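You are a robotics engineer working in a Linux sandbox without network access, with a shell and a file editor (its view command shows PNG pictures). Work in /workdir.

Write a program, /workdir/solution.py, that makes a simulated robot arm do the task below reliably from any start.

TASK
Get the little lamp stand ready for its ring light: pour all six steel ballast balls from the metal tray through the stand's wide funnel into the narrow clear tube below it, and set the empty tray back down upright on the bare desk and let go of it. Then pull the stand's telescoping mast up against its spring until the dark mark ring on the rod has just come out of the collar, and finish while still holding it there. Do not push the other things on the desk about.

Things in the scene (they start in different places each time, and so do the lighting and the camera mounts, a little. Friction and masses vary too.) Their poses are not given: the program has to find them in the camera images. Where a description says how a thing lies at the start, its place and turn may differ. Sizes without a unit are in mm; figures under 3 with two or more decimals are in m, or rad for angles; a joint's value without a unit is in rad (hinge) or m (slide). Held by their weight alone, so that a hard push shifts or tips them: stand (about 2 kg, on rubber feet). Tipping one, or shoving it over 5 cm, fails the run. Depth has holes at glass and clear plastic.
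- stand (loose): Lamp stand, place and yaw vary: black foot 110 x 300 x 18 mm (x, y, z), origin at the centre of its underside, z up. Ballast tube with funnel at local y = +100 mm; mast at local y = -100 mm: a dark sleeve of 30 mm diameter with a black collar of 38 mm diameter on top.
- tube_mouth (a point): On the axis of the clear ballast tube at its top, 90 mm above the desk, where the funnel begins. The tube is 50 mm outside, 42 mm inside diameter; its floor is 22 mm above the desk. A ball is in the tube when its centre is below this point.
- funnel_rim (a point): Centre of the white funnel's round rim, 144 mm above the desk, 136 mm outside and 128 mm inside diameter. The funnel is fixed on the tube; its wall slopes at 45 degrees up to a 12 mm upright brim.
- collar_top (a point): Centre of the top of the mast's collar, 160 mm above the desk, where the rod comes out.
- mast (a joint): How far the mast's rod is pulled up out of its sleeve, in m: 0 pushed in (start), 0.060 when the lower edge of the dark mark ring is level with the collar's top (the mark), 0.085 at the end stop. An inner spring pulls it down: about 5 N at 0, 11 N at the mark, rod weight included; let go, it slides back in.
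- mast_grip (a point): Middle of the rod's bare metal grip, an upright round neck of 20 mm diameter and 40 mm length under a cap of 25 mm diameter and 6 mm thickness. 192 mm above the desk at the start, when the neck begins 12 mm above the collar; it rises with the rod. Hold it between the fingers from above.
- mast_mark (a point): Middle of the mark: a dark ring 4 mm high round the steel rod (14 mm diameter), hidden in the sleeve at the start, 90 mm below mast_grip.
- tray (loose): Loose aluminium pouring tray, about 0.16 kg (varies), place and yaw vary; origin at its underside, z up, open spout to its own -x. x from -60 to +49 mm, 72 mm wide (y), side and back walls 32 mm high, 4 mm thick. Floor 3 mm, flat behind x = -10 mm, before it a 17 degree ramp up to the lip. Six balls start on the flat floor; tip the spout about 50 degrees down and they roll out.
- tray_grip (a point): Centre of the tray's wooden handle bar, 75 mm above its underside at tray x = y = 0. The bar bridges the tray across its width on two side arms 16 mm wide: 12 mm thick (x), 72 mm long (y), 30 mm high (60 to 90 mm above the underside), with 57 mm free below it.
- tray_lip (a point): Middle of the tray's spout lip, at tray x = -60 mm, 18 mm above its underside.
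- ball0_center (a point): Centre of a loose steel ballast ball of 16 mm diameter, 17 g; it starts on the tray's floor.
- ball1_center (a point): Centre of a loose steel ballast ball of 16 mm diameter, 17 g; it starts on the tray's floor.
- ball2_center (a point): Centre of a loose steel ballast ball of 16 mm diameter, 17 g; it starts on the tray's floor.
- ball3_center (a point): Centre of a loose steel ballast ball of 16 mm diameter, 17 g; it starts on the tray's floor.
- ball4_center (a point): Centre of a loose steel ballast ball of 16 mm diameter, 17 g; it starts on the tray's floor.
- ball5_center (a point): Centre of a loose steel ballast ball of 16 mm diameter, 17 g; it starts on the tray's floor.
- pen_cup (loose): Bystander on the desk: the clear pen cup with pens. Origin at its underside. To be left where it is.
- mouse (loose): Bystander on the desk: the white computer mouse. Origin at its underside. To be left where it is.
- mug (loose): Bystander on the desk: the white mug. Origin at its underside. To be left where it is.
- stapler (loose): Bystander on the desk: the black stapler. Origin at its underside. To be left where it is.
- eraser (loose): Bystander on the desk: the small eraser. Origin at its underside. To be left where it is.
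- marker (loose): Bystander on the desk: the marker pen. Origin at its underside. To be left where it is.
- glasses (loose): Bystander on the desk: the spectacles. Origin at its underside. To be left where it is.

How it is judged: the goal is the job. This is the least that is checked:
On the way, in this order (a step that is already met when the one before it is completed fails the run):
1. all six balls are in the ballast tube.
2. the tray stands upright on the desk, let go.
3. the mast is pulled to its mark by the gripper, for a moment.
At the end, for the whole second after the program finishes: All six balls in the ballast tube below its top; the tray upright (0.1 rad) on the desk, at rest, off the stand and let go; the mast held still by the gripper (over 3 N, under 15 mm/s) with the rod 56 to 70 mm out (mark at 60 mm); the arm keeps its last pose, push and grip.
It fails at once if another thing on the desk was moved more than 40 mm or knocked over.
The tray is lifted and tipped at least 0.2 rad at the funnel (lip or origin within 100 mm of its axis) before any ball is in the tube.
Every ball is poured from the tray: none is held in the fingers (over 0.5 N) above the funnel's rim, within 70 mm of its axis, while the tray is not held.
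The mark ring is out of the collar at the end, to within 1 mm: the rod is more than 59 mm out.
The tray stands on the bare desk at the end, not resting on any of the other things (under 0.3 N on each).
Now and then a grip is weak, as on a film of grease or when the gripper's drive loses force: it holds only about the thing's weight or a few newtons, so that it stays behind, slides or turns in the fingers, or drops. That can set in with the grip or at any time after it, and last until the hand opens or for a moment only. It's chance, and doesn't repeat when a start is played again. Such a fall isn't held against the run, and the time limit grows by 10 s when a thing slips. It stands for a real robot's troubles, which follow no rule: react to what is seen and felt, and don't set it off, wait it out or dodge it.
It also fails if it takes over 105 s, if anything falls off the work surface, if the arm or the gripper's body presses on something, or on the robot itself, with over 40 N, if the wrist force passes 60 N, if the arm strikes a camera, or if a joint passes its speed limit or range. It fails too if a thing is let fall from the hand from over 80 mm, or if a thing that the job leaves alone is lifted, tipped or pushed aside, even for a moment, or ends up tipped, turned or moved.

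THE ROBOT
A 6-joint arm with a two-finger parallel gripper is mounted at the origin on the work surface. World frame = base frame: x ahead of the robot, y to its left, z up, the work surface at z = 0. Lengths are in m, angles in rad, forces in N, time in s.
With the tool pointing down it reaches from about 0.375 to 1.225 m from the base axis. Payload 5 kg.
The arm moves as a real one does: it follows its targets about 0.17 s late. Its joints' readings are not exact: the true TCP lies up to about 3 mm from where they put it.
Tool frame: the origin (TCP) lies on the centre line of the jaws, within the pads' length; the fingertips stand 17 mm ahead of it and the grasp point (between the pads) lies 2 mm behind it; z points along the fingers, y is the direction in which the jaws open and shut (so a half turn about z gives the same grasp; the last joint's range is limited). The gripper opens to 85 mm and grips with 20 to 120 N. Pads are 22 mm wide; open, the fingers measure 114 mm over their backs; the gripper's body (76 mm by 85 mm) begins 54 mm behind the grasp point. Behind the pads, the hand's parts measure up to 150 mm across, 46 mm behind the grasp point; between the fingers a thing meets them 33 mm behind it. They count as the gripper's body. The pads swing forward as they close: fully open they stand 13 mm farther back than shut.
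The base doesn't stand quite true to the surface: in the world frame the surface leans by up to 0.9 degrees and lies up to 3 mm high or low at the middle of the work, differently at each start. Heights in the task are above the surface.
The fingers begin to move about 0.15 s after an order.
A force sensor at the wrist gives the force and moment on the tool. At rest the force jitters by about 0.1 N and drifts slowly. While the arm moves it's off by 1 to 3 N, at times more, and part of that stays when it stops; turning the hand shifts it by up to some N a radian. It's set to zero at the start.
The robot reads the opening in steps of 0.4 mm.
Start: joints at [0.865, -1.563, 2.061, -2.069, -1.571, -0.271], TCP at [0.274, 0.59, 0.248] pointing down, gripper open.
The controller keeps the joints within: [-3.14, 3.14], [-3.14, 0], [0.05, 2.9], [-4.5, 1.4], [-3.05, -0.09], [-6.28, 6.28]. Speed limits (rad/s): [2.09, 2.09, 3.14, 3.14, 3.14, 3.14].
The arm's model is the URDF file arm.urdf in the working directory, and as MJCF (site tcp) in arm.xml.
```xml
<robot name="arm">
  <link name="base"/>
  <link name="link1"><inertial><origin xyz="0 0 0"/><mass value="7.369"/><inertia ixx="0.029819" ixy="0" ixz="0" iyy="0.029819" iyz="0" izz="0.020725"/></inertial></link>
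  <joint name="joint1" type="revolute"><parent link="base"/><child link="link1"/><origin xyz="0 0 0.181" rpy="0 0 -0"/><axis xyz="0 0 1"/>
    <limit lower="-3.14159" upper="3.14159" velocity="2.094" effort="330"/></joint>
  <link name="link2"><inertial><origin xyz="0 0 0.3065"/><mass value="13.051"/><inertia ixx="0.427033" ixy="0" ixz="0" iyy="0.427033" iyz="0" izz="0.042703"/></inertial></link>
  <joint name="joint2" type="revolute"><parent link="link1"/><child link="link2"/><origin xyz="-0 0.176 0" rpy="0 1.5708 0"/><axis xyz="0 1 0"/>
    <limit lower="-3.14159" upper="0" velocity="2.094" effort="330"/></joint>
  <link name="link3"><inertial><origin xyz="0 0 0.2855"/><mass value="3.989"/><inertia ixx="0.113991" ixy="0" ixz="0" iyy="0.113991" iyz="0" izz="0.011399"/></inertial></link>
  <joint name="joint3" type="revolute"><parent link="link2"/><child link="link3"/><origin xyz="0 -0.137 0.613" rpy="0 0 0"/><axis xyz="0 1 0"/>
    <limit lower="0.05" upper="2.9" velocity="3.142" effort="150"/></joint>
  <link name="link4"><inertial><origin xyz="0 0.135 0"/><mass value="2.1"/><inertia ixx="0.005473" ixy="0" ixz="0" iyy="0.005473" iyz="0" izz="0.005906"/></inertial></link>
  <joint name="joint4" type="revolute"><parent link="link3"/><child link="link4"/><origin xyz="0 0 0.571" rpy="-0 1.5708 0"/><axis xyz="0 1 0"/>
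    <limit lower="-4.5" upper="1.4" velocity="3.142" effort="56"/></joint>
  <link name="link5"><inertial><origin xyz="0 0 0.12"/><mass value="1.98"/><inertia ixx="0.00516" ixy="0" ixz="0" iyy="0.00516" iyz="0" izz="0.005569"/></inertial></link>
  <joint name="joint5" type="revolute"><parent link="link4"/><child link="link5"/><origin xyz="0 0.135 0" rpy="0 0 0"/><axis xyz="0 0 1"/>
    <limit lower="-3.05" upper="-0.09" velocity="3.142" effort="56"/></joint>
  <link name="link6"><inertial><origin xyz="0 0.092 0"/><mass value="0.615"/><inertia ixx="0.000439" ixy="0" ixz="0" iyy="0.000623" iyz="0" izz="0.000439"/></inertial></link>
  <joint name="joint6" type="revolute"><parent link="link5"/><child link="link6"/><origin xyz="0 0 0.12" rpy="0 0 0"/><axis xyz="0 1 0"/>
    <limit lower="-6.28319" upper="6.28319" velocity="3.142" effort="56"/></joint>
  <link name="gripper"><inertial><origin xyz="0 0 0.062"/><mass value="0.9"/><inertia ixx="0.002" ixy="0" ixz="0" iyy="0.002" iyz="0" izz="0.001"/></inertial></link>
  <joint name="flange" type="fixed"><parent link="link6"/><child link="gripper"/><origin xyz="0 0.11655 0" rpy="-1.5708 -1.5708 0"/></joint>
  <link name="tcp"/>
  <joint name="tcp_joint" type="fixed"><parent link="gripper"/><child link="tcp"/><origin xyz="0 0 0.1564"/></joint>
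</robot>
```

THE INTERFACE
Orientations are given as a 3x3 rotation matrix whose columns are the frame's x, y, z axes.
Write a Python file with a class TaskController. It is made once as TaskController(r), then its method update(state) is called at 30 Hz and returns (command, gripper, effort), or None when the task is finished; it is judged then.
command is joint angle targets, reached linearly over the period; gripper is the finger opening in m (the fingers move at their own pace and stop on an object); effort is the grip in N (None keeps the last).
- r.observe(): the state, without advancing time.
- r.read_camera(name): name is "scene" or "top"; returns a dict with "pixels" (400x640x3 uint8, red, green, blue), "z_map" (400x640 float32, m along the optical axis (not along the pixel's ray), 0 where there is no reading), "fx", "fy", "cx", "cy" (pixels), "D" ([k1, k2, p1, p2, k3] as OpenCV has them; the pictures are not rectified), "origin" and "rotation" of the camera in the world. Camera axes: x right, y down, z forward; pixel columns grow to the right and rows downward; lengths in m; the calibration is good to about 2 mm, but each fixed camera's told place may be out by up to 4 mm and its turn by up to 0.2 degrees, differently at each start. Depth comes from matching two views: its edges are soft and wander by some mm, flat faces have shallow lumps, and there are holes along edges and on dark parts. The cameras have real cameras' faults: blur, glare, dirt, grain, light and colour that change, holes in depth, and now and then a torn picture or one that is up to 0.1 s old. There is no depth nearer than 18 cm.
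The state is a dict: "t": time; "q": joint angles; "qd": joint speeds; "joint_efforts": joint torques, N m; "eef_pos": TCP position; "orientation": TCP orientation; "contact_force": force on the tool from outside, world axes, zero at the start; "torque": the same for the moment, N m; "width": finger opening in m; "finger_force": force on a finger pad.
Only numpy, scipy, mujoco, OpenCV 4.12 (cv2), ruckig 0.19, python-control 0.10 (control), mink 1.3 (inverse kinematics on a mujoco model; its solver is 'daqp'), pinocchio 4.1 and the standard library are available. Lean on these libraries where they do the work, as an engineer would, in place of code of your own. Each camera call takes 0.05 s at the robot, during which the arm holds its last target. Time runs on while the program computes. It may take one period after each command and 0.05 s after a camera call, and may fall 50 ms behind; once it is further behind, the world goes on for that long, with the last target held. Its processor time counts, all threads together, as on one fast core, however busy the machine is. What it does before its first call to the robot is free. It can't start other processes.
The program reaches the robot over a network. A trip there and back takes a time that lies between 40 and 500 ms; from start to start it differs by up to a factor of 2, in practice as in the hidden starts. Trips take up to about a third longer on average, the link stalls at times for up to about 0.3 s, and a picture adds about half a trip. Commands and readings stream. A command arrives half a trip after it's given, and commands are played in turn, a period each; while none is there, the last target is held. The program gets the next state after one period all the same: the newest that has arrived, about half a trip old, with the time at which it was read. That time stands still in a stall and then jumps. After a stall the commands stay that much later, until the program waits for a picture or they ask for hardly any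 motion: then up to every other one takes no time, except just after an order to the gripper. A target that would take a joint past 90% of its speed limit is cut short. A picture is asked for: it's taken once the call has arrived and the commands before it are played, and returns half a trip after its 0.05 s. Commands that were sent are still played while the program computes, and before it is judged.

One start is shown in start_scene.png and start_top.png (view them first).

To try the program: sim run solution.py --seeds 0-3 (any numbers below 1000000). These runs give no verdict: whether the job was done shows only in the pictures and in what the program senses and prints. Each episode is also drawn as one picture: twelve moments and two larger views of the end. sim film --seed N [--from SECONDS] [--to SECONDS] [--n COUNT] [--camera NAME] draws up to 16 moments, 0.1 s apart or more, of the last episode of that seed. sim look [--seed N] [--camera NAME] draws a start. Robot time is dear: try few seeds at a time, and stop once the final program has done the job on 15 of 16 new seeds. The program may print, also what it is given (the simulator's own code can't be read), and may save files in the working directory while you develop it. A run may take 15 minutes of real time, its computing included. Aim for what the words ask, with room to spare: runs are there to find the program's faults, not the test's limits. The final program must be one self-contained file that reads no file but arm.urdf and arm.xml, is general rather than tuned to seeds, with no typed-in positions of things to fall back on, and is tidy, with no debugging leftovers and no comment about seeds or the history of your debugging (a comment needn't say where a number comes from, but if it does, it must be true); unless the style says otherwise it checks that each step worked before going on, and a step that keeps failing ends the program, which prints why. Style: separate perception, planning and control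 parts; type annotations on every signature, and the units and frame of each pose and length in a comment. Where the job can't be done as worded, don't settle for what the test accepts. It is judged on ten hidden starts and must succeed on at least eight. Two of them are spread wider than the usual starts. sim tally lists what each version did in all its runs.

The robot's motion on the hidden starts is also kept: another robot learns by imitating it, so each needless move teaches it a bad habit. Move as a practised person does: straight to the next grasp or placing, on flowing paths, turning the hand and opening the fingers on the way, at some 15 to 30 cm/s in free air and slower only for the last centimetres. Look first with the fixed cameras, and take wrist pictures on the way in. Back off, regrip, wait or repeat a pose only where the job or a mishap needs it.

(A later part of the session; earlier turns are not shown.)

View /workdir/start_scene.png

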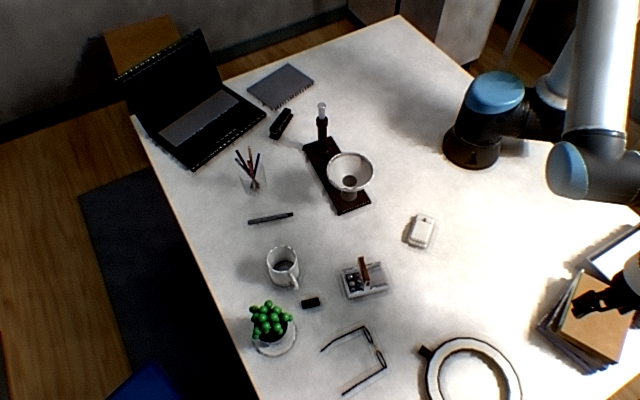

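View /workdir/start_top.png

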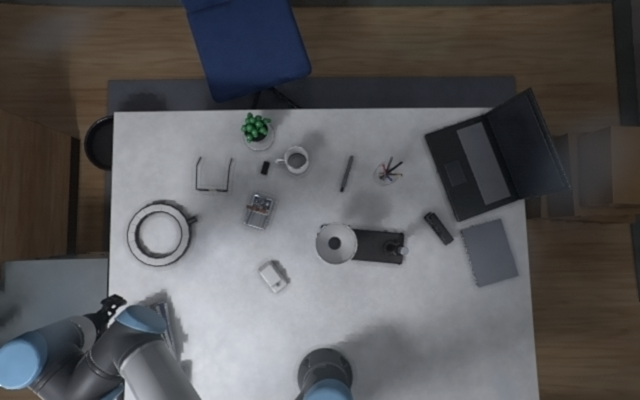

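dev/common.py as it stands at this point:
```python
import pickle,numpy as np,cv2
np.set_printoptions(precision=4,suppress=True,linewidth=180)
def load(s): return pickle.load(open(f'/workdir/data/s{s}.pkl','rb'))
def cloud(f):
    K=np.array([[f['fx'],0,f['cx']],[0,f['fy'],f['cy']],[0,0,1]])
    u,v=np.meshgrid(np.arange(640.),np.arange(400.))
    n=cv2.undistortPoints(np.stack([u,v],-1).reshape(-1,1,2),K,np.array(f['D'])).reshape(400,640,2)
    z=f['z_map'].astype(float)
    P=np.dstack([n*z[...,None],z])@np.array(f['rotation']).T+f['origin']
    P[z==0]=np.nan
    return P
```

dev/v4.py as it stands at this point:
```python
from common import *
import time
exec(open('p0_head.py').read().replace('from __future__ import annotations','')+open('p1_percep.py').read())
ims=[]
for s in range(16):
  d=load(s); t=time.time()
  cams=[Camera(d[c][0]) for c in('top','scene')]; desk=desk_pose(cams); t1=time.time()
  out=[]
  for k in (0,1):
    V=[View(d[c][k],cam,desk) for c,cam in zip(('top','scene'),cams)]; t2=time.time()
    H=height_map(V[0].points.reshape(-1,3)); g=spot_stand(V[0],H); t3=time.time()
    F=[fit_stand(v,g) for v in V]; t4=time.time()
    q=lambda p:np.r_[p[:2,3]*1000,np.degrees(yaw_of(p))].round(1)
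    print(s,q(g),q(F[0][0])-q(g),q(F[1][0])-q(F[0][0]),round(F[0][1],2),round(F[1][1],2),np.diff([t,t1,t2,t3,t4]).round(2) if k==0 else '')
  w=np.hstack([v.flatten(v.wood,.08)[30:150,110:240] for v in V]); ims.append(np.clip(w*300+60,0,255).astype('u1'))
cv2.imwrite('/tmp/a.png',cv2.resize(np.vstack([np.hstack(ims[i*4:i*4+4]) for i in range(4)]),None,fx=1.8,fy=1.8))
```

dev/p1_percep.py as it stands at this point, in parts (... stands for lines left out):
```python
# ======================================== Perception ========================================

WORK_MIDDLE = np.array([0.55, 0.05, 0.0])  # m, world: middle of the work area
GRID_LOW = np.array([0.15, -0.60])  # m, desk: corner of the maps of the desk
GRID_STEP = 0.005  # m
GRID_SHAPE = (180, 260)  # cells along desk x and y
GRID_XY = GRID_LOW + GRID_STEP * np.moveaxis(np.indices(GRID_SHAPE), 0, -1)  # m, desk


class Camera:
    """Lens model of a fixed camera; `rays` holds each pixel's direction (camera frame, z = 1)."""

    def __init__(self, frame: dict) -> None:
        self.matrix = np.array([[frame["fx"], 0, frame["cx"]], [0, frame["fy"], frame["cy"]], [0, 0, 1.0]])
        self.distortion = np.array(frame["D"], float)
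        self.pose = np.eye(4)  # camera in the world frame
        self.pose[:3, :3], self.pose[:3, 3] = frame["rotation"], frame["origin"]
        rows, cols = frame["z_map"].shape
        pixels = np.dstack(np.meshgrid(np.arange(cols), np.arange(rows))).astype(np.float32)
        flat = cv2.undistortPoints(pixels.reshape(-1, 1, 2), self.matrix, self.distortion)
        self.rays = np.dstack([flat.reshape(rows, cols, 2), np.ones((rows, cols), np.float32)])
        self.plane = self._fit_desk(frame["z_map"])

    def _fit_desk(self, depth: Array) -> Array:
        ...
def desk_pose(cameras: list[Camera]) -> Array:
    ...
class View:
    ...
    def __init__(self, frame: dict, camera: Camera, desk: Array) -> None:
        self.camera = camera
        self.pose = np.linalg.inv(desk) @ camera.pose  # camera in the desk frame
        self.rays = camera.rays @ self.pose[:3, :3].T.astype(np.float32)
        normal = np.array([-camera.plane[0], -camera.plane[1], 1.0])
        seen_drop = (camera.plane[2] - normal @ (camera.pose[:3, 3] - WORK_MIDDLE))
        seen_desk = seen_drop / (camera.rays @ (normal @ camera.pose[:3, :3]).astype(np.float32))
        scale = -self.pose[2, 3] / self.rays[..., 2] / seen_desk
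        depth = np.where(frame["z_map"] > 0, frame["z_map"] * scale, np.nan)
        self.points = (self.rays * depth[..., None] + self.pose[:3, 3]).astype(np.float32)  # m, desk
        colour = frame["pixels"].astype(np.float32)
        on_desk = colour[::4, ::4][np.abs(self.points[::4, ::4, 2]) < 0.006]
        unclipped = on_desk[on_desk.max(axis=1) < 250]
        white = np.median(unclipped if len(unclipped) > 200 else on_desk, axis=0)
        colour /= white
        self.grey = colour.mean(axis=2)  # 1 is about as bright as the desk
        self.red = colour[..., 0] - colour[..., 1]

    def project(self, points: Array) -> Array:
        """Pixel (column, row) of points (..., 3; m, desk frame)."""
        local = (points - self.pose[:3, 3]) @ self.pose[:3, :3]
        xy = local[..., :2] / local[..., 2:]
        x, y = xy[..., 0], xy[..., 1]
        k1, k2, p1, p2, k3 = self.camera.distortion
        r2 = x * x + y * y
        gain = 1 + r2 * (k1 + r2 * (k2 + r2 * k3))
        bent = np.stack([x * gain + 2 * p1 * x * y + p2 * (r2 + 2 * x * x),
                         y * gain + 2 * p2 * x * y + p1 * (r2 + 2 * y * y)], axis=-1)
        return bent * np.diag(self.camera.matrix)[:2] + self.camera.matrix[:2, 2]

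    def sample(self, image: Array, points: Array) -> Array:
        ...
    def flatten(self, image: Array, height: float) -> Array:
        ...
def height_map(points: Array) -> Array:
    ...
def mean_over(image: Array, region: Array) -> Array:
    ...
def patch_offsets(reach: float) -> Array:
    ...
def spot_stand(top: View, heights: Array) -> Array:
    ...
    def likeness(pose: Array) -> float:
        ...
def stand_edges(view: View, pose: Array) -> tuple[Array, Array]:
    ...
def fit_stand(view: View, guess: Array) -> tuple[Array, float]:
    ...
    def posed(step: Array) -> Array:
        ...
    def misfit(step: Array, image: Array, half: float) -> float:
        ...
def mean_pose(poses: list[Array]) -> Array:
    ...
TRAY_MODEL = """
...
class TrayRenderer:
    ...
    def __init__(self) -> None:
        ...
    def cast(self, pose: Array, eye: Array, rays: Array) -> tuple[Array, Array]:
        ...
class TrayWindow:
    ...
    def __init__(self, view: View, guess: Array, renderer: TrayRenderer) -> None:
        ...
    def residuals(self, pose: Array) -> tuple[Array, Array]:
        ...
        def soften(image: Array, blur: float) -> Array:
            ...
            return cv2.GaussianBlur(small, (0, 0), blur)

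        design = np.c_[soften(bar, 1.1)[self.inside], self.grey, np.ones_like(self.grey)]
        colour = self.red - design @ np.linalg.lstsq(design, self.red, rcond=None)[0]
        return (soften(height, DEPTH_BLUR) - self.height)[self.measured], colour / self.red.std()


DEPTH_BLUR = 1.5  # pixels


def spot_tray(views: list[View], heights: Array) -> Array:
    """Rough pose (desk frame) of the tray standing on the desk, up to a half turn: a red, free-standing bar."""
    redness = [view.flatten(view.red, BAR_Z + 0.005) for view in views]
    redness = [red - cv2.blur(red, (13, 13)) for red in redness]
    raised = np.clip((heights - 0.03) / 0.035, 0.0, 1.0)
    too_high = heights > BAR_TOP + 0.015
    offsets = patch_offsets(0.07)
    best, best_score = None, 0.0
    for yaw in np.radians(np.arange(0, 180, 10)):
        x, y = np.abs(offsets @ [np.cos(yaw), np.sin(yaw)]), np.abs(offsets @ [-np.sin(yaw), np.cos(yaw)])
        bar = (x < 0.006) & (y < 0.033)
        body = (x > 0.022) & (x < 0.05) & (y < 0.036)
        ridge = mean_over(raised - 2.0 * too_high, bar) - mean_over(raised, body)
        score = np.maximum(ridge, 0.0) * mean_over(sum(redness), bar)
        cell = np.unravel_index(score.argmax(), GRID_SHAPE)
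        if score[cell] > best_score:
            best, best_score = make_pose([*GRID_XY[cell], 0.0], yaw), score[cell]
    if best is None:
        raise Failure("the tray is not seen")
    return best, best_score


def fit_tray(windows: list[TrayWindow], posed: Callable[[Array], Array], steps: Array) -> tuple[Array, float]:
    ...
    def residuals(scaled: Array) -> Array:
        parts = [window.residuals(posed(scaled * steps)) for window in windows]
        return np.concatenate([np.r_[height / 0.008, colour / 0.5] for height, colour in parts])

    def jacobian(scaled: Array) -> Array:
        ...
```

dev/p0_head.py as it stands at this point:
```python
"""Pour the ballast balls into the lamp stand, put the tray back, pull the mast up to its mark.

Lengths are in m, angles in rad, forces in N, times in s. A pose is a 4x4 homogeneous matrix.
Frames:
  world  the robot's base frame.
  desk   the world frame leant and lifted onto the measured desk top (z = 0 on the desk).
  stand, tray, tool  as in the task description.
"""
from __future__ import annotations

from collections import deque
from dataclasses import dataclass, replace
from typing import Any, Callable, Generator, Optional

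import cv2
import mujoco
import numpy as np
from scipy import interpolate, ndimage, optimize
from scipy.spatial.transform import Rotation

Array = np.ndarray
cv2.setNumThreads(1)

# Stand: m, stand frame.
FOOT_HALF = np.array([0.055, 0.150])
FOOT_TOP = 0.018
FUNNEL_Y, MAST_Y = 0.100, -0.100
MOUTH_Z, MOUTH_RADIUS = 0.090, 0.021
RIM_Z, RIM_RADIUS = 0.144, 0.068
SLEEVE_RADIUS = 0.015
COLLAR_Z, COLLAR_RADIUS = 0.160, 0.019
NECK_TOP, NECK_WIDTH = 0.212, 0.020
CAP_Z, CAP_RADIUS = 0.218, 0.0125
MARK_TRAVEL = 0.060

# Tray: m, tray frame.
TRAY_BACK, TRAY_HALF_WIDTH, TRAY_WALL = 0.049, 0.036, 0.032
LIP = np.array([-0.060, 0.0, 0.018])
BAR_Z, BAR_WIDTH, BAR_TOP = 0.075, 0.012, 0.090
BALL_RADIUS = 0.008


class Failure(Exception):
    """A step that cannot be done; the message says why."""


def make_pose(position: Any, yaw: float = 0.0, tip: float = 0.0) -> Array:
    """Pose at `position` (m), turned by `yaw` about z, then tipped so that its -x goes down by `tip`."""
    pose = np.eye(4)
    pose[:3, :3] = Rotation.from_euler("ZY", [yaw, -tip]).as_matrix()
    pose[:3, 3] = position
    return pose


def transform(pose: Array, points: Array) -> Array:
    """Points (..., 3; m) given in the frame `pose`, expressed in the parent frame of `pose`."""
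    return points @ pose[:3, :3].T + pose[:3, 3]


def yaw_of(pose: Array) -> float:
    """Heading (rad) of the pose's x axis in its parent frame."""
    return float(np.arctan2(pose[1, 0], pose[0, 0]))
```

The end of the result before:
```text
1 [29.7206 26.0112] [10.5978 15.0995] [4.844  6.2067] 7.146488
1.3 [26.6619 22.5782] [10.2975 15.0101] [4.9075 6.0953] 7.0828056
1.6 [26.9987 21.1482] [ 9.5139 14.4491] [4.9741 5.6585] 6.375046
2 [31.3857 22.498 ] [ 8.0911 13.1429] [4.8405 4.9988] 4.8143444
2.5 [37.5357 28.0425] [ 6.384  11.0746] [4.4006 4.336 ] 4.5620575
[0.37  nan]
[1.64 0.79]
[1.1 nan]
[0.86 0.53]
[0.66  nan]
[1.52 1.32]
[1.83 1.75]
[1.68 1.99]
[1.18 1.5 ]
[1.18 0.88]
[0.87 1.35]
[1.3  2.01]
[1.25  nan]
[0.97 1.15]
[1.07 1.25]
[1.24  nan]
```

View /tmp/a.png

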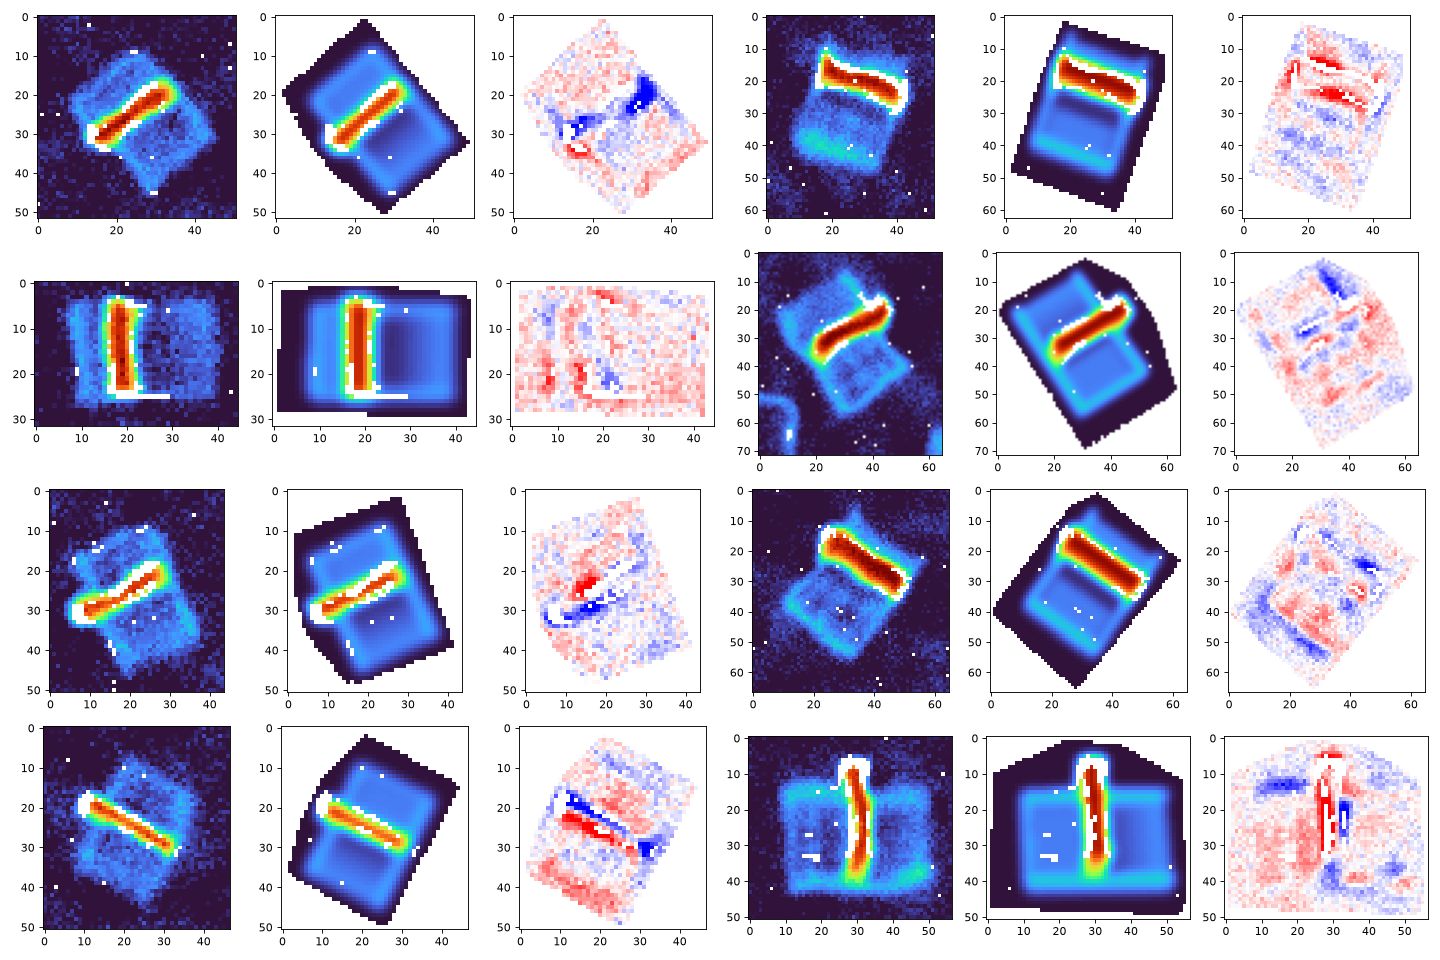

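```bash
cd /workdir/dev; python - <<'E'
s=open('p1_percep.py').read()
s=s.replace("\n\nDEPTH_BLUR = 1.5  # pixels\n\n","\n")
s=s.replace('GRID_XY = GRID_LOW','DEPTH_BLUR = 1.4  # pixels\nGRID_XY = GRID_LOW')
s=s.replace("    return best, best_score\n","    return best\n")
s=s.replace("""    offsets = patch_offsets(0.07)
    best, best_score = None, 0.0
    for yaw in np.radians(np.arange(0, 180, 10)):""","""    offsets = patch_offsets(0.06)
    best, best_score = None, 0.03
    for yaw in np.radians(np.arange(0, 180, 15)):""")
s=s.replace("""    redness = [red - cv2.blur(red, (13, 13)) for red in redness]
""","""    redness = sum(red - cv2.blur(red, (13, 13)) for red in redness)
""").replace("mean_over(sum(redness), bar)","mean_over(redness, bar)")
s=s.replace("np.r_[height / 0.008, colour / 0.5]","np.r_[height / 0.012, colour / 0.5]")
s+='''

def ball_texture(views: list[View], pose: Array, renderer: TrayRenderer) -> Array:
    """Per view, how speckled the flat floor of the tray at `pose` (desk frame) is; nan where it is hidden."""
    x, y = np.meshgrid(np.linspace(0.014, 0.040, 10), np.linspace(-0.022, 0.022, 16))
    points = transform(pose, np.dstack([x, y, np.full_like(x, 0.013)]))
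    texture = []
    for view in views:
        shown = ~renderer.cast(pose, view.pose[:3, 3], points - view.pose[:3, 3])[1]
        texture.append(np.median(view.sample(view.speckle, points)[shown]) if shown.sum() > 20 else np.nan)
    return np.array(texture)


@dataclass
class Scene:
    """What is on the desk; all in the desk frame."""

    stand: Array  # pose
    tray: Array  # pose
    heights: Array  # m, map of everything but the robot


class Perception:
    """Takes pictures and finds the things in them."""

    def __init__(self, robot: Any) -> None:
        self.robot = robot
        self.renderer = TrayRenderer()
        self.cameras: dict[str, Camera] = {}
        self.desk = np.eye(4)  # desk frame in the world frame

    def look(self, *names: str) -> list[View]:
        """Fresh views from the named cameras."""
        return [View(self.robot.read_camera(name), self.cameras[name], self.desk) for name in names]

    def survey(self, robot_body: Array) -> Scene:
        """First look: measure the desk, find the stand and the tray.

        `robot_body` holds spheres (x, y, z, radius; m, world frame) that cover the robot.
        """
        frames = {name: self.robot.read_camera(name) for name in ("top", "scene")}
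        self.cameras = {name: Camera(frame) for name, frame in frames.items()}
        self.desk = desk_pose(list(self.cameras.values()))
        views = [View(frames[name], camera, self.desk) for name, camera in self.cameras.items()]
        guess = spot_stand(views[0], height_map(views[0].points.reshape(-1, 3)))
        poses, contrasts = zip(*(fit_stand(view, guess) for view in views))
        if min(contrasts) < 0.08 or np.linalg.norm(poses[0][:3, 3] - poses[1][:3, 3]) > 0.02:
            raise Failure("the cameras do not agree on the stand")
        stand = mean_pose(list(poses))
        for view, pose in zip(views, poses):
            view.shift(stand[:3, 3] - pose[:3, 3])
        heights = height_map(np.vstack([view.points_beside(robot_body) for view in views]))
        return Scene(stand, self.find_tray(views, heights), heights)

    def find_tray(self, views: list[View], heights: Array) -> Array:
        """Pose (desk frame) of the loaded tray standing on the desk."""
        guess = spot_tray(views, heights)
        windows = [TrayWindow(view, guess, self.renderer) for view in views]
        fits = [fit_tray(windows, lambda p, turn=turn: guess @ make_pose([p[0], p[1], 0.0], p[2] + turn),
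                         np.array([0.002, 0.002, 0.05])) for turn in (0.0, np.pi)]
        texture = [ball_texture(views, pose, self.renderer) for pose, _ in fits]
        evidence = np.nansum(np.log(texture[0] / texture[1])) + (fits[1][1] - fits[0][1]) / 0.015
        return fits[0 if evidence > 0 else 1][0]
'''
s=s.replace('''    def project(self''','''    @cached_property
    def speckle(self) -> Array:
        """Strength of fine detail, such as the glints and shadows of steel balls."""
        return np.abs(cv2.GaussianBlur(self.grey, (0, 0), 0.8) - cv2.GaussianBlur(self.grey, (0, 0), 1.8))

    def shift(self, offset: Array) -> None:
        """Correct the camera's place by `offset` (m, desk frame), for this view and all later ones."""
        self.camera.shift = self.camera.shift + offset
        self.pose[:3, 3] += offset
        self.points += offset

    def points_beside(self, spheres: Array) -> Array:
        """The seen points (n, 3; m, desk frame) less those on or behind spheres (x, y, z, radius; m, desk frame)."""
        hidden = np.zeros(self.grey.shape, np.uint8)
        depths = (spheres[:, :3] - self.pose[:3, 3]) @ self.pose[:3, 2]
        for sphere, depth in zip(spheres[depths > 0.1], depths[depths > 0.1]):
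            centre = np.clip(self.project(sphere[:3]), -1e4, 1e4).round().astype(int)
            cv2.circle(hidden, centre.tolist(), int(1.3 * (sphere[3] + 0.015) * self.camera.matrix[0, 0] / depth), 1, -1)
        return self.points[hidden == 0]

    def project(self''',1)
s=s.replace("        self.plane = self._fit","        self.shift = np.zeros(3)  # m, desk frame: correction of the told place\n        self.plane = self._fit")
s=s.replace("""  # camera in the desk frame
""","""  # camera in the desk frame
        self.pose[:3, 3] += camera.shift
""")
open('p1_percep.py','w').write(s)
s=open('p0_head.py').read()
s=s.replace("from dataclasses import dataclass, replace\n","from dataclasses import dataclass\nfrom functools import cached_property\n").replace("import mujoco\nimport numpy as np\nfrom scipy import interpolate, ndimage, optimize\n","import mink\nimport mujoco\nimport numpy as np\nimport ruckig\nfrom scipy import ndimage, optimize\nfrom scipy.spatial import cKDTree\n")
open('p0_head.py','w').write(s)
E
cat > p2_plan.py <<'E'


# ========================================= Planning =========================================
# The hand frame has its origin at the grasp point, x along the jaws' travel and z towards the wrist.
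# A hand place is (x, y, z, yaw, tip) in m and rad, desk frame, as for make_pose; a path is one per period.

PERIOD = 1 / 30  # s
TOOL_IN_HAND = np.array([[0, 1, 0, 0], [1, 0, 0, 0], [0, 0, -1, -0.002], [0, 0, 0, 1.0]])
UP = np.array([0, 0, 1.0, 0, 0])
SPEED, TURN_SPEED = 0.27, 1.5  # m/s and rad/s in free air
LANDING_SPEED = 0.06  # m/s for the last centimetres
MARGIN = 0.02  # m of free space wanted round the hand and the tray
TRAY_GRASP_Z = 0.070  # m, tray frame: height of the grasp point
MAST_GRASP_Z = 0.190  # m, stand frame: the pads lie on the neck, just under the cap
POUR_TIP = np.radians(56)
POUR_EDGE = np.array([LIP[0], 0.0, 0.0])  # m, tray frame: the tipped tray's lowest edge, under the lip
POUR_SETBACK, POUR_HEIGHT = 0.028, RIM_Z + 0.014  # m: that edge's distance before the funnel's axis, and height

# Spheres (x, y, z, radius; m) that cover the partly open hand (hand frame) and the tray (tray frame).
HAND_SPHERES = np.array(
    [[x, 0, z, 0.014] for x in (-0.03, 0.03) for z in (-0.007, 0.012)]
    + [[x, 0, z, 0.022] for x in (-0.048, 0, 0.048) for z in (0.042, 0.07)]
    + [[0, 0, z, 0.045] for z in (0.095, 0.13, 0.165)])
TRAY_SPHERES = np.array([[x, y, z, 0.004] for x in np.linspace(-0.057, 0.046, 5)
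                         for y in (-0.033, 0, 0.033) for z in (0.003, 0.029)])
# Capsules that cover the arm: body, two ends (m, body frame), radius (m).
ARM_CAPSULES = (
    ("world", (0, 0, 0.03), (0, 0, 0.2), 0.095),
    ("link2", (0, -0.1, 0), (0, 0.03, 0), 0.085),
    ("link2", (0, 0, 0), (0, 0, 0.613), 0.07),
    ("link3", (0, 0, 0), (0, 0, 0.571), 0.055),
    ("link4", (0, -0.02, 0), (0, 0.135, 0), 0.055),
    ("link5", (0, 0, -0.02), (0, 0, 0.12), 0.055),
    ("link6", (0, -0.02, 0), (0, 0.09, 0), 0.055),
)


def pose_at(place: Array) -> Array:
    """Pose (desk frame) of the hand at a place."""
    return make_pose(place[:3], place[3], place[4])


def moved_spheres(pose: Array, spheres: Array) -> Array:
    """Spheres (x, y, z, radius; m) given in the frame `pose`, expressed in its parent frame."""
    return np.c_[transform(pose, spheres[:, :3]), spheres[:, 3]]


def nearest_turn(yaw: float, near: float, period: float) -> float:
    """The angle nearest to `near` that differs from `yaw` by whole periods (all rad)."""
    return yaw + period * round((near - yaw) / period)


class Arm:
    """Kinematics of the arm; poses and spheres are in the world frame."""

    def __init__(self) -> None:
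        self.model = mujoco.MjModel.from_xml_path("arm.xml")
        self.configuration = mink.Configuration(self.model)
        self.task = mink.FrameTask("tcp", "site", position_cost=1.0, orientation_cost=0.3)
        self.limits = [mink.ConfigurationLimit(self.model, min_distance_from_limits=0.05)]

    def hand_pose(self, q: Array) -> Array:
        """Pose of the hand at the joint angles `q`."""
        self.configuration.update(q)
        return self.configuration.get_transform_frame_to_world("tcp", "site").as_matrix() @ np.linalg.inv(TOOL_IN_HAND)

    def solve(self, hand: Array, near: Array) -> Optional[Array]:
        """Joint angles near `near` that put the hand at the pose `hand`; None if it is out of reach."""
        self.configuration.update(near)
        self.task.set_target(mink.SE3.from_matrix(hand @ TOOL_IN_HAND))
        for _ in range(10):
            if np.abs(self.task.compute_error(self.configuration)).max() < 2e-5:
                return self.configuration.q
            step = mink.solve_ik(self.configuration, [self.task], 1.0, "daqp", damping=1e-6, limits=self.limits)
            self.configuration.integrate_inplace(step, 1.0)
        return None

    def spheres(self, q: Array) -> list[Array]:
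        """For each of ARM_CAPSULES and lastly the hand, covering spheres (x, y, z, radius; m) at the angles `q`."""
        hand = moved_spheres(self.hand_pose(q), HAND_SPHERES)
        parts = []
        for name, start, end, radius in ARM_CAPSULES:
            body = self.configuration.data.body(name)
            line = np.linspace(start, end, 2 + int(np.linalg.norm(np.subtract(end, start)) / 0.04))
            parts.append(np.c_[line @ body.xmat.reshape(3, 3).T + body.xpos, np.full(len(line), radius)])
        return parts + [hand]


def gap_between(first: Array, second: Array) -> float:
    """Least distance (m) between two sets of spheres (x, y, z, radius; m) in one frame."""
    apart = np.linalg.norm(first[:, None, :3] - second[None, :, :3], axis=-1)
    return float((apart - first[:, None, 3] - second[None, :, 3]).min())


def progress(full_speed_time: float, ramp: float = 0.3) -> Array:
    """Jerk-limited progress from 0 to 1, one value per period, with speed changes that take about `ramp` (s)."""
    if full_speed_time < 1e-4:
        return np.array([0.0, 1.0])
    goal = ruckig.InputParameter(1)
    goal.current_position, goal.target_position = [0.0], [full_speed_time]
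    goal.max_velocity, goal.max_acceleration, goal.max_jerk = [1.0], [1 / ramp], [2 / ramp ** 2]
    trajectory = ruckig.Trajectory(1)
    ruckig.Ruckig(1).calculate(goal, trajectory)
    times = np.linspace(0, trajectory.duration, int(np.ceil(trajectory.duration / PERIOD)) + 1)
    return np.array([trajectory.at_time(t)[0][0] for t in times]) / full_speed_time


def stroke(change: Array, speed: float = SPEED, ramp: float = 0.3) -> Array:
    """A straight move by `change` (as a hand place) at `speed` (m/s): the change so far, period by period."""
    time = max(np.linalg.norm(change[:3]) / speed, np.linalg.norm(change[3:]) / TURN_SPEED)
    return np.outer(progress(time, ramp), change)


def blend(start: Array, strokes: list[tuple[int, Array]]) -> Array:
    """The path from the place `start` made by overlaying strokes, each begun at its own period."""
    ticks = np.arange(max(begin + len(part) for begin, part in strokes))
    return start + sum(part[np.clip(ticks - begin, 0, len(part) - 1)] for begin, part in strokes)


def descent(drop: float, slow: float) -> Array:
    """A stroke straight down by `drop` (m), of which the last `slow` (m) are taken slowly."""
    slow = min(slow, drop)
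    fast = stroke(-UP * (drop - slow))
    return blend(np.zeros(5), [(0, fast), (max(len(fast) - 10, 0), stroke(-UP * slow, LANDING_SPEED, 0.15))])


def periods_until(part: Array, height: float) -> int:
    """Periods after which a vertical stroke has covered `height` (m)."""
    return int(np.searchsorted(np.abs(part[:, 2]), min(height, abs(part[-1, 2]) - 1e-9)))


@dataclass
class Pour:
    """A way of pouring: the hand's level place at the funnel, and the tray's pose in the hand frame."""

    place: Array
    tray_in_hand: Array

    def tipping(self, fractions: Array) -> Array:
        """Changes of the hand's place that tip the tray about POUR_EDGE by these fractions of POUR_TIP."""
        edge = transform(self.tray_in_hand, POUR_EDGE)
        changes = np.zeros((len(fractions), 5))
        changes[:, 4] = -np.sign(edge[0]) * POUR_TIP * fractions
        for change in changes:
            change[:3] = transform(pose_at(self.place), edge) - transform(pose_at(self.place + change), edge)
        return changes


class Planner:
    """Chooses grasps and makes paths that keep clear of the things on the desk."""

    def __init__(self, arm: Arm, desk: Array, scene: Scene) -> None:
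        self.arm, self.desk, self.scene = arm, desk, scene
        self.obstacles = cKDTree(self._obstacle_points())

    def _obstacle_points(self) -> Array:
        """Points (m, desk frame) that fill everything but the tray, from the desk up."""
        cells = np.dstack([GRID_XY, np.zeros(GRID_SHAPE)])
        heights = np.minimum(self.scene.heights, 0.35)
        in_tray = transform(np.linalg.inv(self.scene.tray), cells)
        heights[(np.abs(in_tray[..., 0] + 0.005) < 0.067) & (np.abs(in_tray[..., 1]) < 0.052)] = 0.0
        in_stand = transform(np.linalg.inv(self.scene.stand), cells)
        for y, radius, top in ((FUNNEL_Y, RIM_RADIUS, RIM_Z), (MAST_Y, COLLAR_RADIUS, COLLAR_Z)):
            distance = np.hypot(in_stand[..., 0], in_stand[..., 1] - y)
            heights[distance < radius + 0.02] = 0.0
            heights[distance < radius] = top
        heights[distance < CAP_RADIUS] = CAP_Z
        layers = [np.c_[GRID_XY[heights > z], heights[heights > z] - z + 0.012] for z in np.arange(0.012, 0.35, 0.015)]
        return np.vstack(layers)

    def clearance(self, spheres: Array) -> Array:
        """Distances (m, at most 0.1) from spheres (..., 4; m, desk frame) to the obstacles."""
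        return np.minimum(self.obstacles.query(spheres[..., :3], distance_upper_bound=0.12)[0] - spheres[..., 3], 0.1)

    def _shortfall(self, path: Array, body: Array) -> float:
        """By how much (m) the spheres `body` (hand frame) come nearer to things than MARGIN or the path's ends."""
        places = np.vstack([path[::2], path[-1]])
        gaps = self.clearance(np.array([moved_spheres(pose_at(place), body) for place in places])).min(axis=1)
        to_start, to_end = (np.linalg.norm(places[:, :2] - end[:2], axis=1) for end in (path[0], path[-1]))
        wanted = np.minimum(MARGIN, np.where(to_start < to_end, gaps[0], gaps[-1]) - 0.004)
        return float((wanted - gaps).max())

    def transit(self, start: Array, goal: Array, leave: float, arrive: float, level: float,
                tray_in_hand: Optional[Array] = None, unwind: Optional[Array] = None) -> Array:
        """A flowing path up, across and down between two hand places.

        It goes straight up for at least `leave` (m), crosses at the height `level` (m, desk frame) or
        more, and comes straight down for at least `arrive` (m). The stroke `unwind` is made on the way.
        """
        body = HAND_SPHERES if tray_in_hand is None else np.vstack([HAND_SPHERES, moved_spheres(tray_in_hand, TRAY_SPHERES)])
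        first = [] if unwind is None else [(0, unwind)]
        base = start if unwind is None else start + unwind[-1]
        best, least = None, np.inf
        for extra in (0.0, 0.03, 0.06, 0.1, 0.14, 0.2):
            height = level + max(extra - 0.1, 0.0)
            up = stroke(UP * max(height - base[2], 0.0))
            down = descent(height - goal[2], 0.015)
            across = stroke(goal - base - up[-1] - down[-1])
            across_at = periods_until(up, leave + extra) if unwind is None else len(unwind) // 3
            down_at = across_at + len(across) - 4 - periods_until(down, height - goal[2] - arrive - extra)
            down_at = max(down_at, len(up) - 4, 0 if unwind is None else len(unwind) - 4)
            path = blend(start, first + [(0, up), (across_at, across), (down_at, down)])
            shortfall = self._shortfall(path, body)
            if shortfall <= 0:
                return path
            if shortfall < least:
                best, least = path, shortfall
        if least > MARGIN / 2:
            raise Failure("there is no free path")
        return best

    def tray_grasp(self, hand: Array) -> Array:
        """The hand's place on the tray's bar, with the least turn from the place `hand`."""
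        return np.array([*self.scene.tray[:2, 3], TRAY_GRASP_Z, nearest_turn(yaw_of(self.scene.tray), hand[3], np.pi), 0.0])

    def mast_grasp(self, hand: Array, eye: Array) -> Array:
        """The hand's place on the mast's neck, turned so that the rod shows from `eye` (m, desk frame)."""
        neck = transform(self.scene.stand, np.array([0.0, MAST_Y, MAST_GRASP_Z]))
        side_on = nearest_turn(np.arctan2(*(eye - neck)[1::-1]) + np.pi / 2, hand[3], np.pi)
        return np.array([*neck, np.clip(hand[3], side_on - 0.3, side_on + 0.3), 0.0])

    def pour_facing(self, yaw: float, tray_in_hand: Array) -> Pour:
        """The pour made with the hand turned to `yaw` (rad, desk frame)."""
        turned = make_pose(np.zeros(3), yaw) @ tray_in_hand
        edge = transform(self.scene.stand, np.array([0.0, FUNNEL_Y, POUR_HEIGHT])) + POUR_SETBACK * turned[:3, 0]
        return Pour(np.array([*(edge - transform(turned, POUR_EDGE)), yaw, 0.0]), tray_in_hand)

    def choose_pour(self, grasp: Array, q: Array, tray_in_hand: Array) -> Pour:
        """The pour with room for the whole arm that takes the least turn from the place `grasp` (at angles `q`)."""
        for turn in sorted(np.radians(np.arange(-180, 181, 15)), key=abs):
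            pour = self.pour_facing(grasp[3] + turn, tray_in_hand)
            if self._has_room(pour, q - [0, 0, 0, 0, 0, turn]):
                return pour
        raise Failure("there is no room to pour")

    def _has_room(self, pour: Pour, near: Array) -> bool:
        """Whether the arm can make the pour from angles near `near`, clear of the things and of itself."""
        mast = moved_spheres(self.desk @ self.scene.stand,
                             np.array([[0, MAST_Y, z, COLLAR_RADIUS] for z in (0.15, 0.18, 0.21)]))
        for place in pour.place + pour.tipping(np.array([0.0, 0.5, 1.0])):
            hand = self.desk @ pose_at(place)
            near = self.arm.solve(hand, near)
            if near is None or not 0.6 < -near[4] < np.pi - 0.6 or near[2] > 2.65:
                return False
            parts = self.arm.spheres(near)
            held = np.vstack([parts[-1], moved_spheres(hand @ pour.tray_in_hand, TRAY_SPHERES)])
            gaps = (gap_between(np.vstack(parts[:3]), np.vstack(parts[4:])), gap_between(np.vstack(parts[:4]), held),
                    gap_between(mast, held), self.clearance(moved_spheres(np.linalg.inv(self.desk), np.vstack(parts[3:]))).min())
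            if min(gaps) < 1.5 * MARGIN:
                return False
        return True
E
cat > p3_ctrl.py <<'E'


# ========================================== Control ==========================================

Steps = Generator[None, None, Any]  # yields once per period


class Driver:
    """Holds the arm's and the gripper's targets, and the recent readings."""

    def __init__(self, arm: Arm, desk: Array, state: dict) -> None:
        self.arm, self.desk = arm, desk
        self.q = np.array(state["q"])
        hand = np.linalg.inv(desk) @ arm.hand_pose(self.q)
        self.place = np.array([*hand[:3, 3], yaw_of(hand), 0.0])  # the hand's target place
        self.lean = Rotation.from_matrix(pose_at(self.place)[:3, :3].T @ hand[:3, :3]).as_rotvec()
        self.opening, self.effort = 0.085, 30.0
        self.state = state

    def aim(self, place: Array) -> None:
        self.lean = self.lean * 0.85
        hand = self.desk @ pose_at(place)
        hand[:3, :3] = hand[:3, :3] @ Rotation.from_rotvec(self.lean).as_matrix()
        q = self.arm.solve(hand, self.q)
        if q is None:
            raise Failure("the place is out of reach")
        self.q, self.place = q, place

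    def follow(self, path: Array) -> Steps:
        for place in path[1:]:
            self.aim(place)
            yield

    def wait(self, t: float) -> Steps:
        for _ in range(round(t / PERIOD)):
            yield


class TaskController:
    def __init__(self, r: Any) -> None:
        self.arm = Arm()
        self.eyes = Perception(r)
        self.r = r
        self.steps = self.job()
        self.driver = None

    def update(self, state: dict) -> Optional[tuple]:
        self.state = state
        if self.driver: self.driver.state = state
        try:
            next(self.steps)
        except StopIteration:
            return None
        return self.driver.q, self.driver.opening, self.driver.effort

    def job(self) -> Steps:
        scene = self.eyes.survey(np.vstack(self.arm.spheres(self.state["q"])))
        d = self.driver = Driver(self.arm, self.eyes.desk, self.state)
        plan = Planner(self.arm, self.eyes.desk, scene)
        grasp = plan.tray_grasp(d.place)
        d.opening = 0.045
        yield from d.follow(plan.transit(d.place, grasp, 0.0, 0.05, grasp[2] + 0.09))
        d.opening = 0.0
        yield
        grip = np.linalg.inv(pose_at(grasp)) @ scene.tray
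        pour = plan.choose_pour(grasp, d.q, grip)
        print("turn", np.degrees(pour.place[3] - grasp[3]))
        path = plan.transit(grasp, pour.place, 0.03, 0.0, pour.place[2] + 0.01, grip)
        path = blend(grasp, [(0, path - grasp), (len(path) - 8, pour.tipping(progress(POUR_TIP / 0.6)))])
        while d.state["finger_force"] < 10: yield
        yield from d.wait(0.1)
        yield from d.follow(path)
        yield from d.wait(0.3)
        self.eyes.look("scene", "top")
        unwind = pour.tipping(1 - progress(POUR_TIP / 1.2)); unwind -= unwind[0]
        yield from d.follow(plan.transit(d.place, grasp, 0.0, 0.04, pour.place[2] + 0.01, grip, unwind))
        yield from d.wait(0.6)
        d.opening = 0.045
        yield
        self.eyes.look("scene", "top")
        while d.state["width"] < 0.03: yield
        neck = plan.mast_grasp(d.place, self.eyes.cameras["scene"].pose[:3, 3])
        yield from d.follow(plan.transit(d.place, neck, 0.05, 0.055, neck[2] + 0.08))
        yield from d.wait(0.5)
        d.opening = 0.0
        yield from d.wait(1.5)
        self.eyes.look("scene", "top")
        yield from d.follow(d.place + stroke(UP * 0.064, 0.06))
        yield from d.wait(1.0)
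        self.eyes.look("scene", "scene", "top")
E
cat > logwrap.py <<'E'


_Base = TaskController
class _R:
    def __init__(s, r): s.r=r; s.frames=[]; s.n=0
    def observe(s): return s.r.observe()
    def read_camera(s, name):
        f=s.r.read_camera(name); s.frames.append((name,s.n,s.r.observe(),f)); return f
class TaskController(_Base):
    def __init__(self, r):
        self._r=_R(r); self._log=[]
        super().__init__(self._r)
        import time; self._name='/workdir/data/run_%d.pkl'%time.time_ns(); print(self._name)
    def _save(self):
        import pickle
        pickle.dump({'log':self._log,'frames':self._r.frames},open(self._name,'wb'))
    def update(self, state):
        try: out=super().update(state)
        except BaseException:
            self._save(); raise
        d=getattr(self,'driver',None)
        self._log.append((state,out,None if d is None else d.place.copy())); self._r.n+=1
        if out is None or self._r.n%600==0: self._save()
        return out
E
cat > run.sh <<'E'
#!/bin/bash
# usage: run.sh seeds [extra.py]
cd /workdir
cat dev/p0_head.py dev/p1_percep.py dev/p2_plan.py dev/p3_ctrl.py > solution.py
cat solution.py $2 dev/logwrap.py > logged.py
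sim run logged.py --seeds $1 > /tmp/o.txt 2>&1
python - <<'P'
import re,os
t=open('/tmp/o.txt').read()
for blk in re.split(r'(?m)^(?=seed \d+)',t):
    m=re.match(r'seed (\d+)',blk); f=re.search(r'/workdir/data/run_\d+.pkl',blk)
    if m and f and os.path.exists(f[0]): os.rename(f[0],f'/workdir/data/r{m[1]}.pkl')
print(re.sub(r' */workdir/data/run_\d+.pkl\n','',t))
P
E
chmod +x run.sh
cat > offplan.py <<'E'
from common import *
import os,sys,time; os.chdir('/workdir')
src=''.join(open('dev/'+f).read() for f in('p0_head.py','p1_percep.py','p2_plan.py','p3_ctrl.py')); open('solution.py','w').write(src)
sys.path.insert(0,'/workdir'); from solution import *
class R:
    def __init__(s,d): s.d=d
    def read_camera(s,n): return s.d[n][0]
arm=Arm()
for s in range(16):
    d=load(s); T=[time.time()]; e=Perception(R(d)); q=d['s0']['q']
    sc=e.survey(np.vstack(arm.spheres(q))); T.append(time.time())
    dr=Driver(arm,e.desk,d['s0']); pl=Planner(arm,e.desk,sc); T.append(time.time())
    g=pl.tray_grasp(dr.place); p1=pl.transit(dr.place,g,0,.05,g[2]+.09); T.append(time.time())
    for x in p1: dr.aim(x)
    T.append(time.time())
    grip=np.linalg.inv(pose_at(g))@sc.tray; pour=pl.choose_pour(g,dr.q,grip); T.append(time.time())
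    p2=pl.transit(g,pour.place,.03,0,pour.place[2]+.01,grip); T.append(time.time())
    un=pour.tipping(1-progress(POUR_TIP/1.2)); top=pour.place+un[0]; un-=un[0]
    p3=pl.transit(top,g,0,.04,pour.place[2]+.01,grip,un); T.append(time.time())
    n=pl.mast_grasp(g,e.cameras['scene'].pose[:3,3]); p4=pl.transit(g,n,.05,.055,n[2]+.08); T.append(time.time())
    print(s,'tray',round(np.degrees(yaw_of(sc.tray))),'turn',round(np.degrees(pour.place[3]-g[3])),[len(p) for p in(p1,p2,p3,p4)],[round(p[:,2].max(),3) for p in(p2,p3,p4)],[round(np.linalg.norm(np.diff(p[:,:3],axis=0),axis=1).max()*30,2) for p in(p1,p2,p3,p4)],np.diff(T).round(2))
E
OMP_NUM_THREADS=1 python offplan.py
```

```text
0 tray 41 turn 15 [75, 56, 73, 85] [np.float64(0.238), np.float64(0.26), np.float64(0.27)] [np.float64(0.27), np.float64(0.3), np.float64(0.31), np.float64(0.36)] [1.69 0.03 0.01 0.07 0.05 0.03 0.03 0.02]
1 tray 87 turn 0 [61, 61, 75, 103] [np.float64(0.238), np.float64(0.26), np.float64(0.27)] [np.float64(0.27), np.float64(0.34), np.float64(0.37), np.float64(0.36)] [1.57 0.02 0.01 0.06 0.01 0.01 0.03 0.01]
2 tray 17 turn 45 [71, 44, 73, 87] [np.float64(0.238), np.float64(0.26), np.float64(0.27)] [np.float64(0.27), np.float64(0.32), np.float64(0.31), np.float64(0.36)] [1.81 0.02 0.01 0.08 0.09 0.01 0.03 0.01]
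3 tray 91 turn 0 [74, 44, 73, 91] [np.float64(0.238), np.float64(0.26), np.float64(0.27)] [np.float64(0.27), np.float64(0.33), np.float64(0.36), np.float64(0.36)] [1.36 0.03 0.01 0.07 0.02 0.02 0.03 0.01]
4 tray -151 turn 0 [64, 59, 73, 94] [np.float64(0.238), np.float64(0.26), np.float64(0.27)] [np.float64(0.27), np.float64(0.34), np.float64(0.37), np.float64(0.36)] [1.44 0.02 0.01 0.06 0.01 0.01 0.03 0.01]
5 tray -160 turn 0 [63, 57, 73, 93] [np.float64(0.238), np.float64(0.26), np.float64(0.27)] [np.float64(0.27), np.float64(0.34), np.float64(0.36), np.float64(0.36)] [1.52 0.02 0.01 0.06 0.01 0.01 0.02 0.01]
6 tray -32 turn 0 [83, 59, 73, 80] [np.float64(0.238), np.float64(0.26), np.float64(0.27)] [np.float64(0.27), np.float64(0.29), np.float64(0.27), np.float64(0.36)] [1.35 0.02 0.01 0.08 0.01 0.03 0.03 0.01]
7 tray -58 turn 0 [85, 70, 84, 100] [np.float64(0.238), np.float64(0.26), np.float64(0.27)] [np.float64(0.27), np.float64(0.34), np.float64(0.37), np.float64(0.36)] [1.6  0.03 0.01 0.08 0.01 0.02 0.04 0.01]
8 tray -36 turn -30 [73, 65, 83, 95] [np.float64(0.238), np.float64(0.26), np.float64(0.27)] [np.float64(0.27), np.float64(0.34), np.float64(0.33), np.float64(0.36)] [1.37 0.02 0.01 0.06 0.04 0.02 0.05 0.02]
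9 tray -27 turn -60 [85, 73, 87, 99] [np.float64(0.238), np.float64(0.26), np.float64(0.27)] [np.float64(0.27), np.float64(0.34), np.float64(0.37), np.float64(0.36)] [1.64 0.03 0.01 0.08 0.09 0.02 0.03 0.01]
10 tray 102 turn 0 [69, 59, 73, 102] [np.float64(0.238), np.float64(0.26), np.float64(0.27)] [np.float64(0.27), np.float64(0.34), np.float64(0.37), np.float64(0.36)] [1.59 0.03 0.01 0.06 0.01 0.01 0.02 0.01]
11 tray -159 turn 0 [72, 73, 87, 103] [np.float64(0.238), np.float64(0.26), np.float64(0.27)] [np.float64(0.27), np.float64(0.34), np.float64(0.37), np.float64(0.36)] [1.46 0.02 0.01 0.07 0.01 0.02 0.03 0.01]
12 tray 27 turn 30 [68, 50, 73, 97] [np.float64(0.238), np.float64(0.26), np.float64(0.27)] [np.float64(0.27), np.float64(0.34), np.float64(0.34), np.float64(0.36)] [1.41 0.02 0.01 0.05 0.06 0.01 0.02 0.01]
13 tray -49 turn 0 [60, 80, 94, 102] [np.float64(0.238), np.float64(0.26), np.float64(0.27)] [np.float64(0.27), np.float64(0.34), np.float64(0.37), np.float64(0.36)] [1.41 0.02 0.01 0.06 0.01 0.02 0.03 0.01]
14 tray 161 turn 0 [60, 73, 87, 116] [np.float64(0.238), np.float64(0.26), np.float64(0.27)] [np.float64(0.27), np.float64(0.34), np.float64(0.37), np.float64(0.36)] [1.55 0.02 0.01 0.06 0.02 0.01 0.02 0.01]
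15 tray -161 turn 0 [74, 62, 76, 95] [np.float64(0.238), np.float64(0.26), np.float64(0.27)] [np.float64(0.27), np.float64(0.34), np.float64(0.37), np.float64(0.36)] [1.44 0.02 0.01 0.09 0.02 0.01 0.02 0.01]
```

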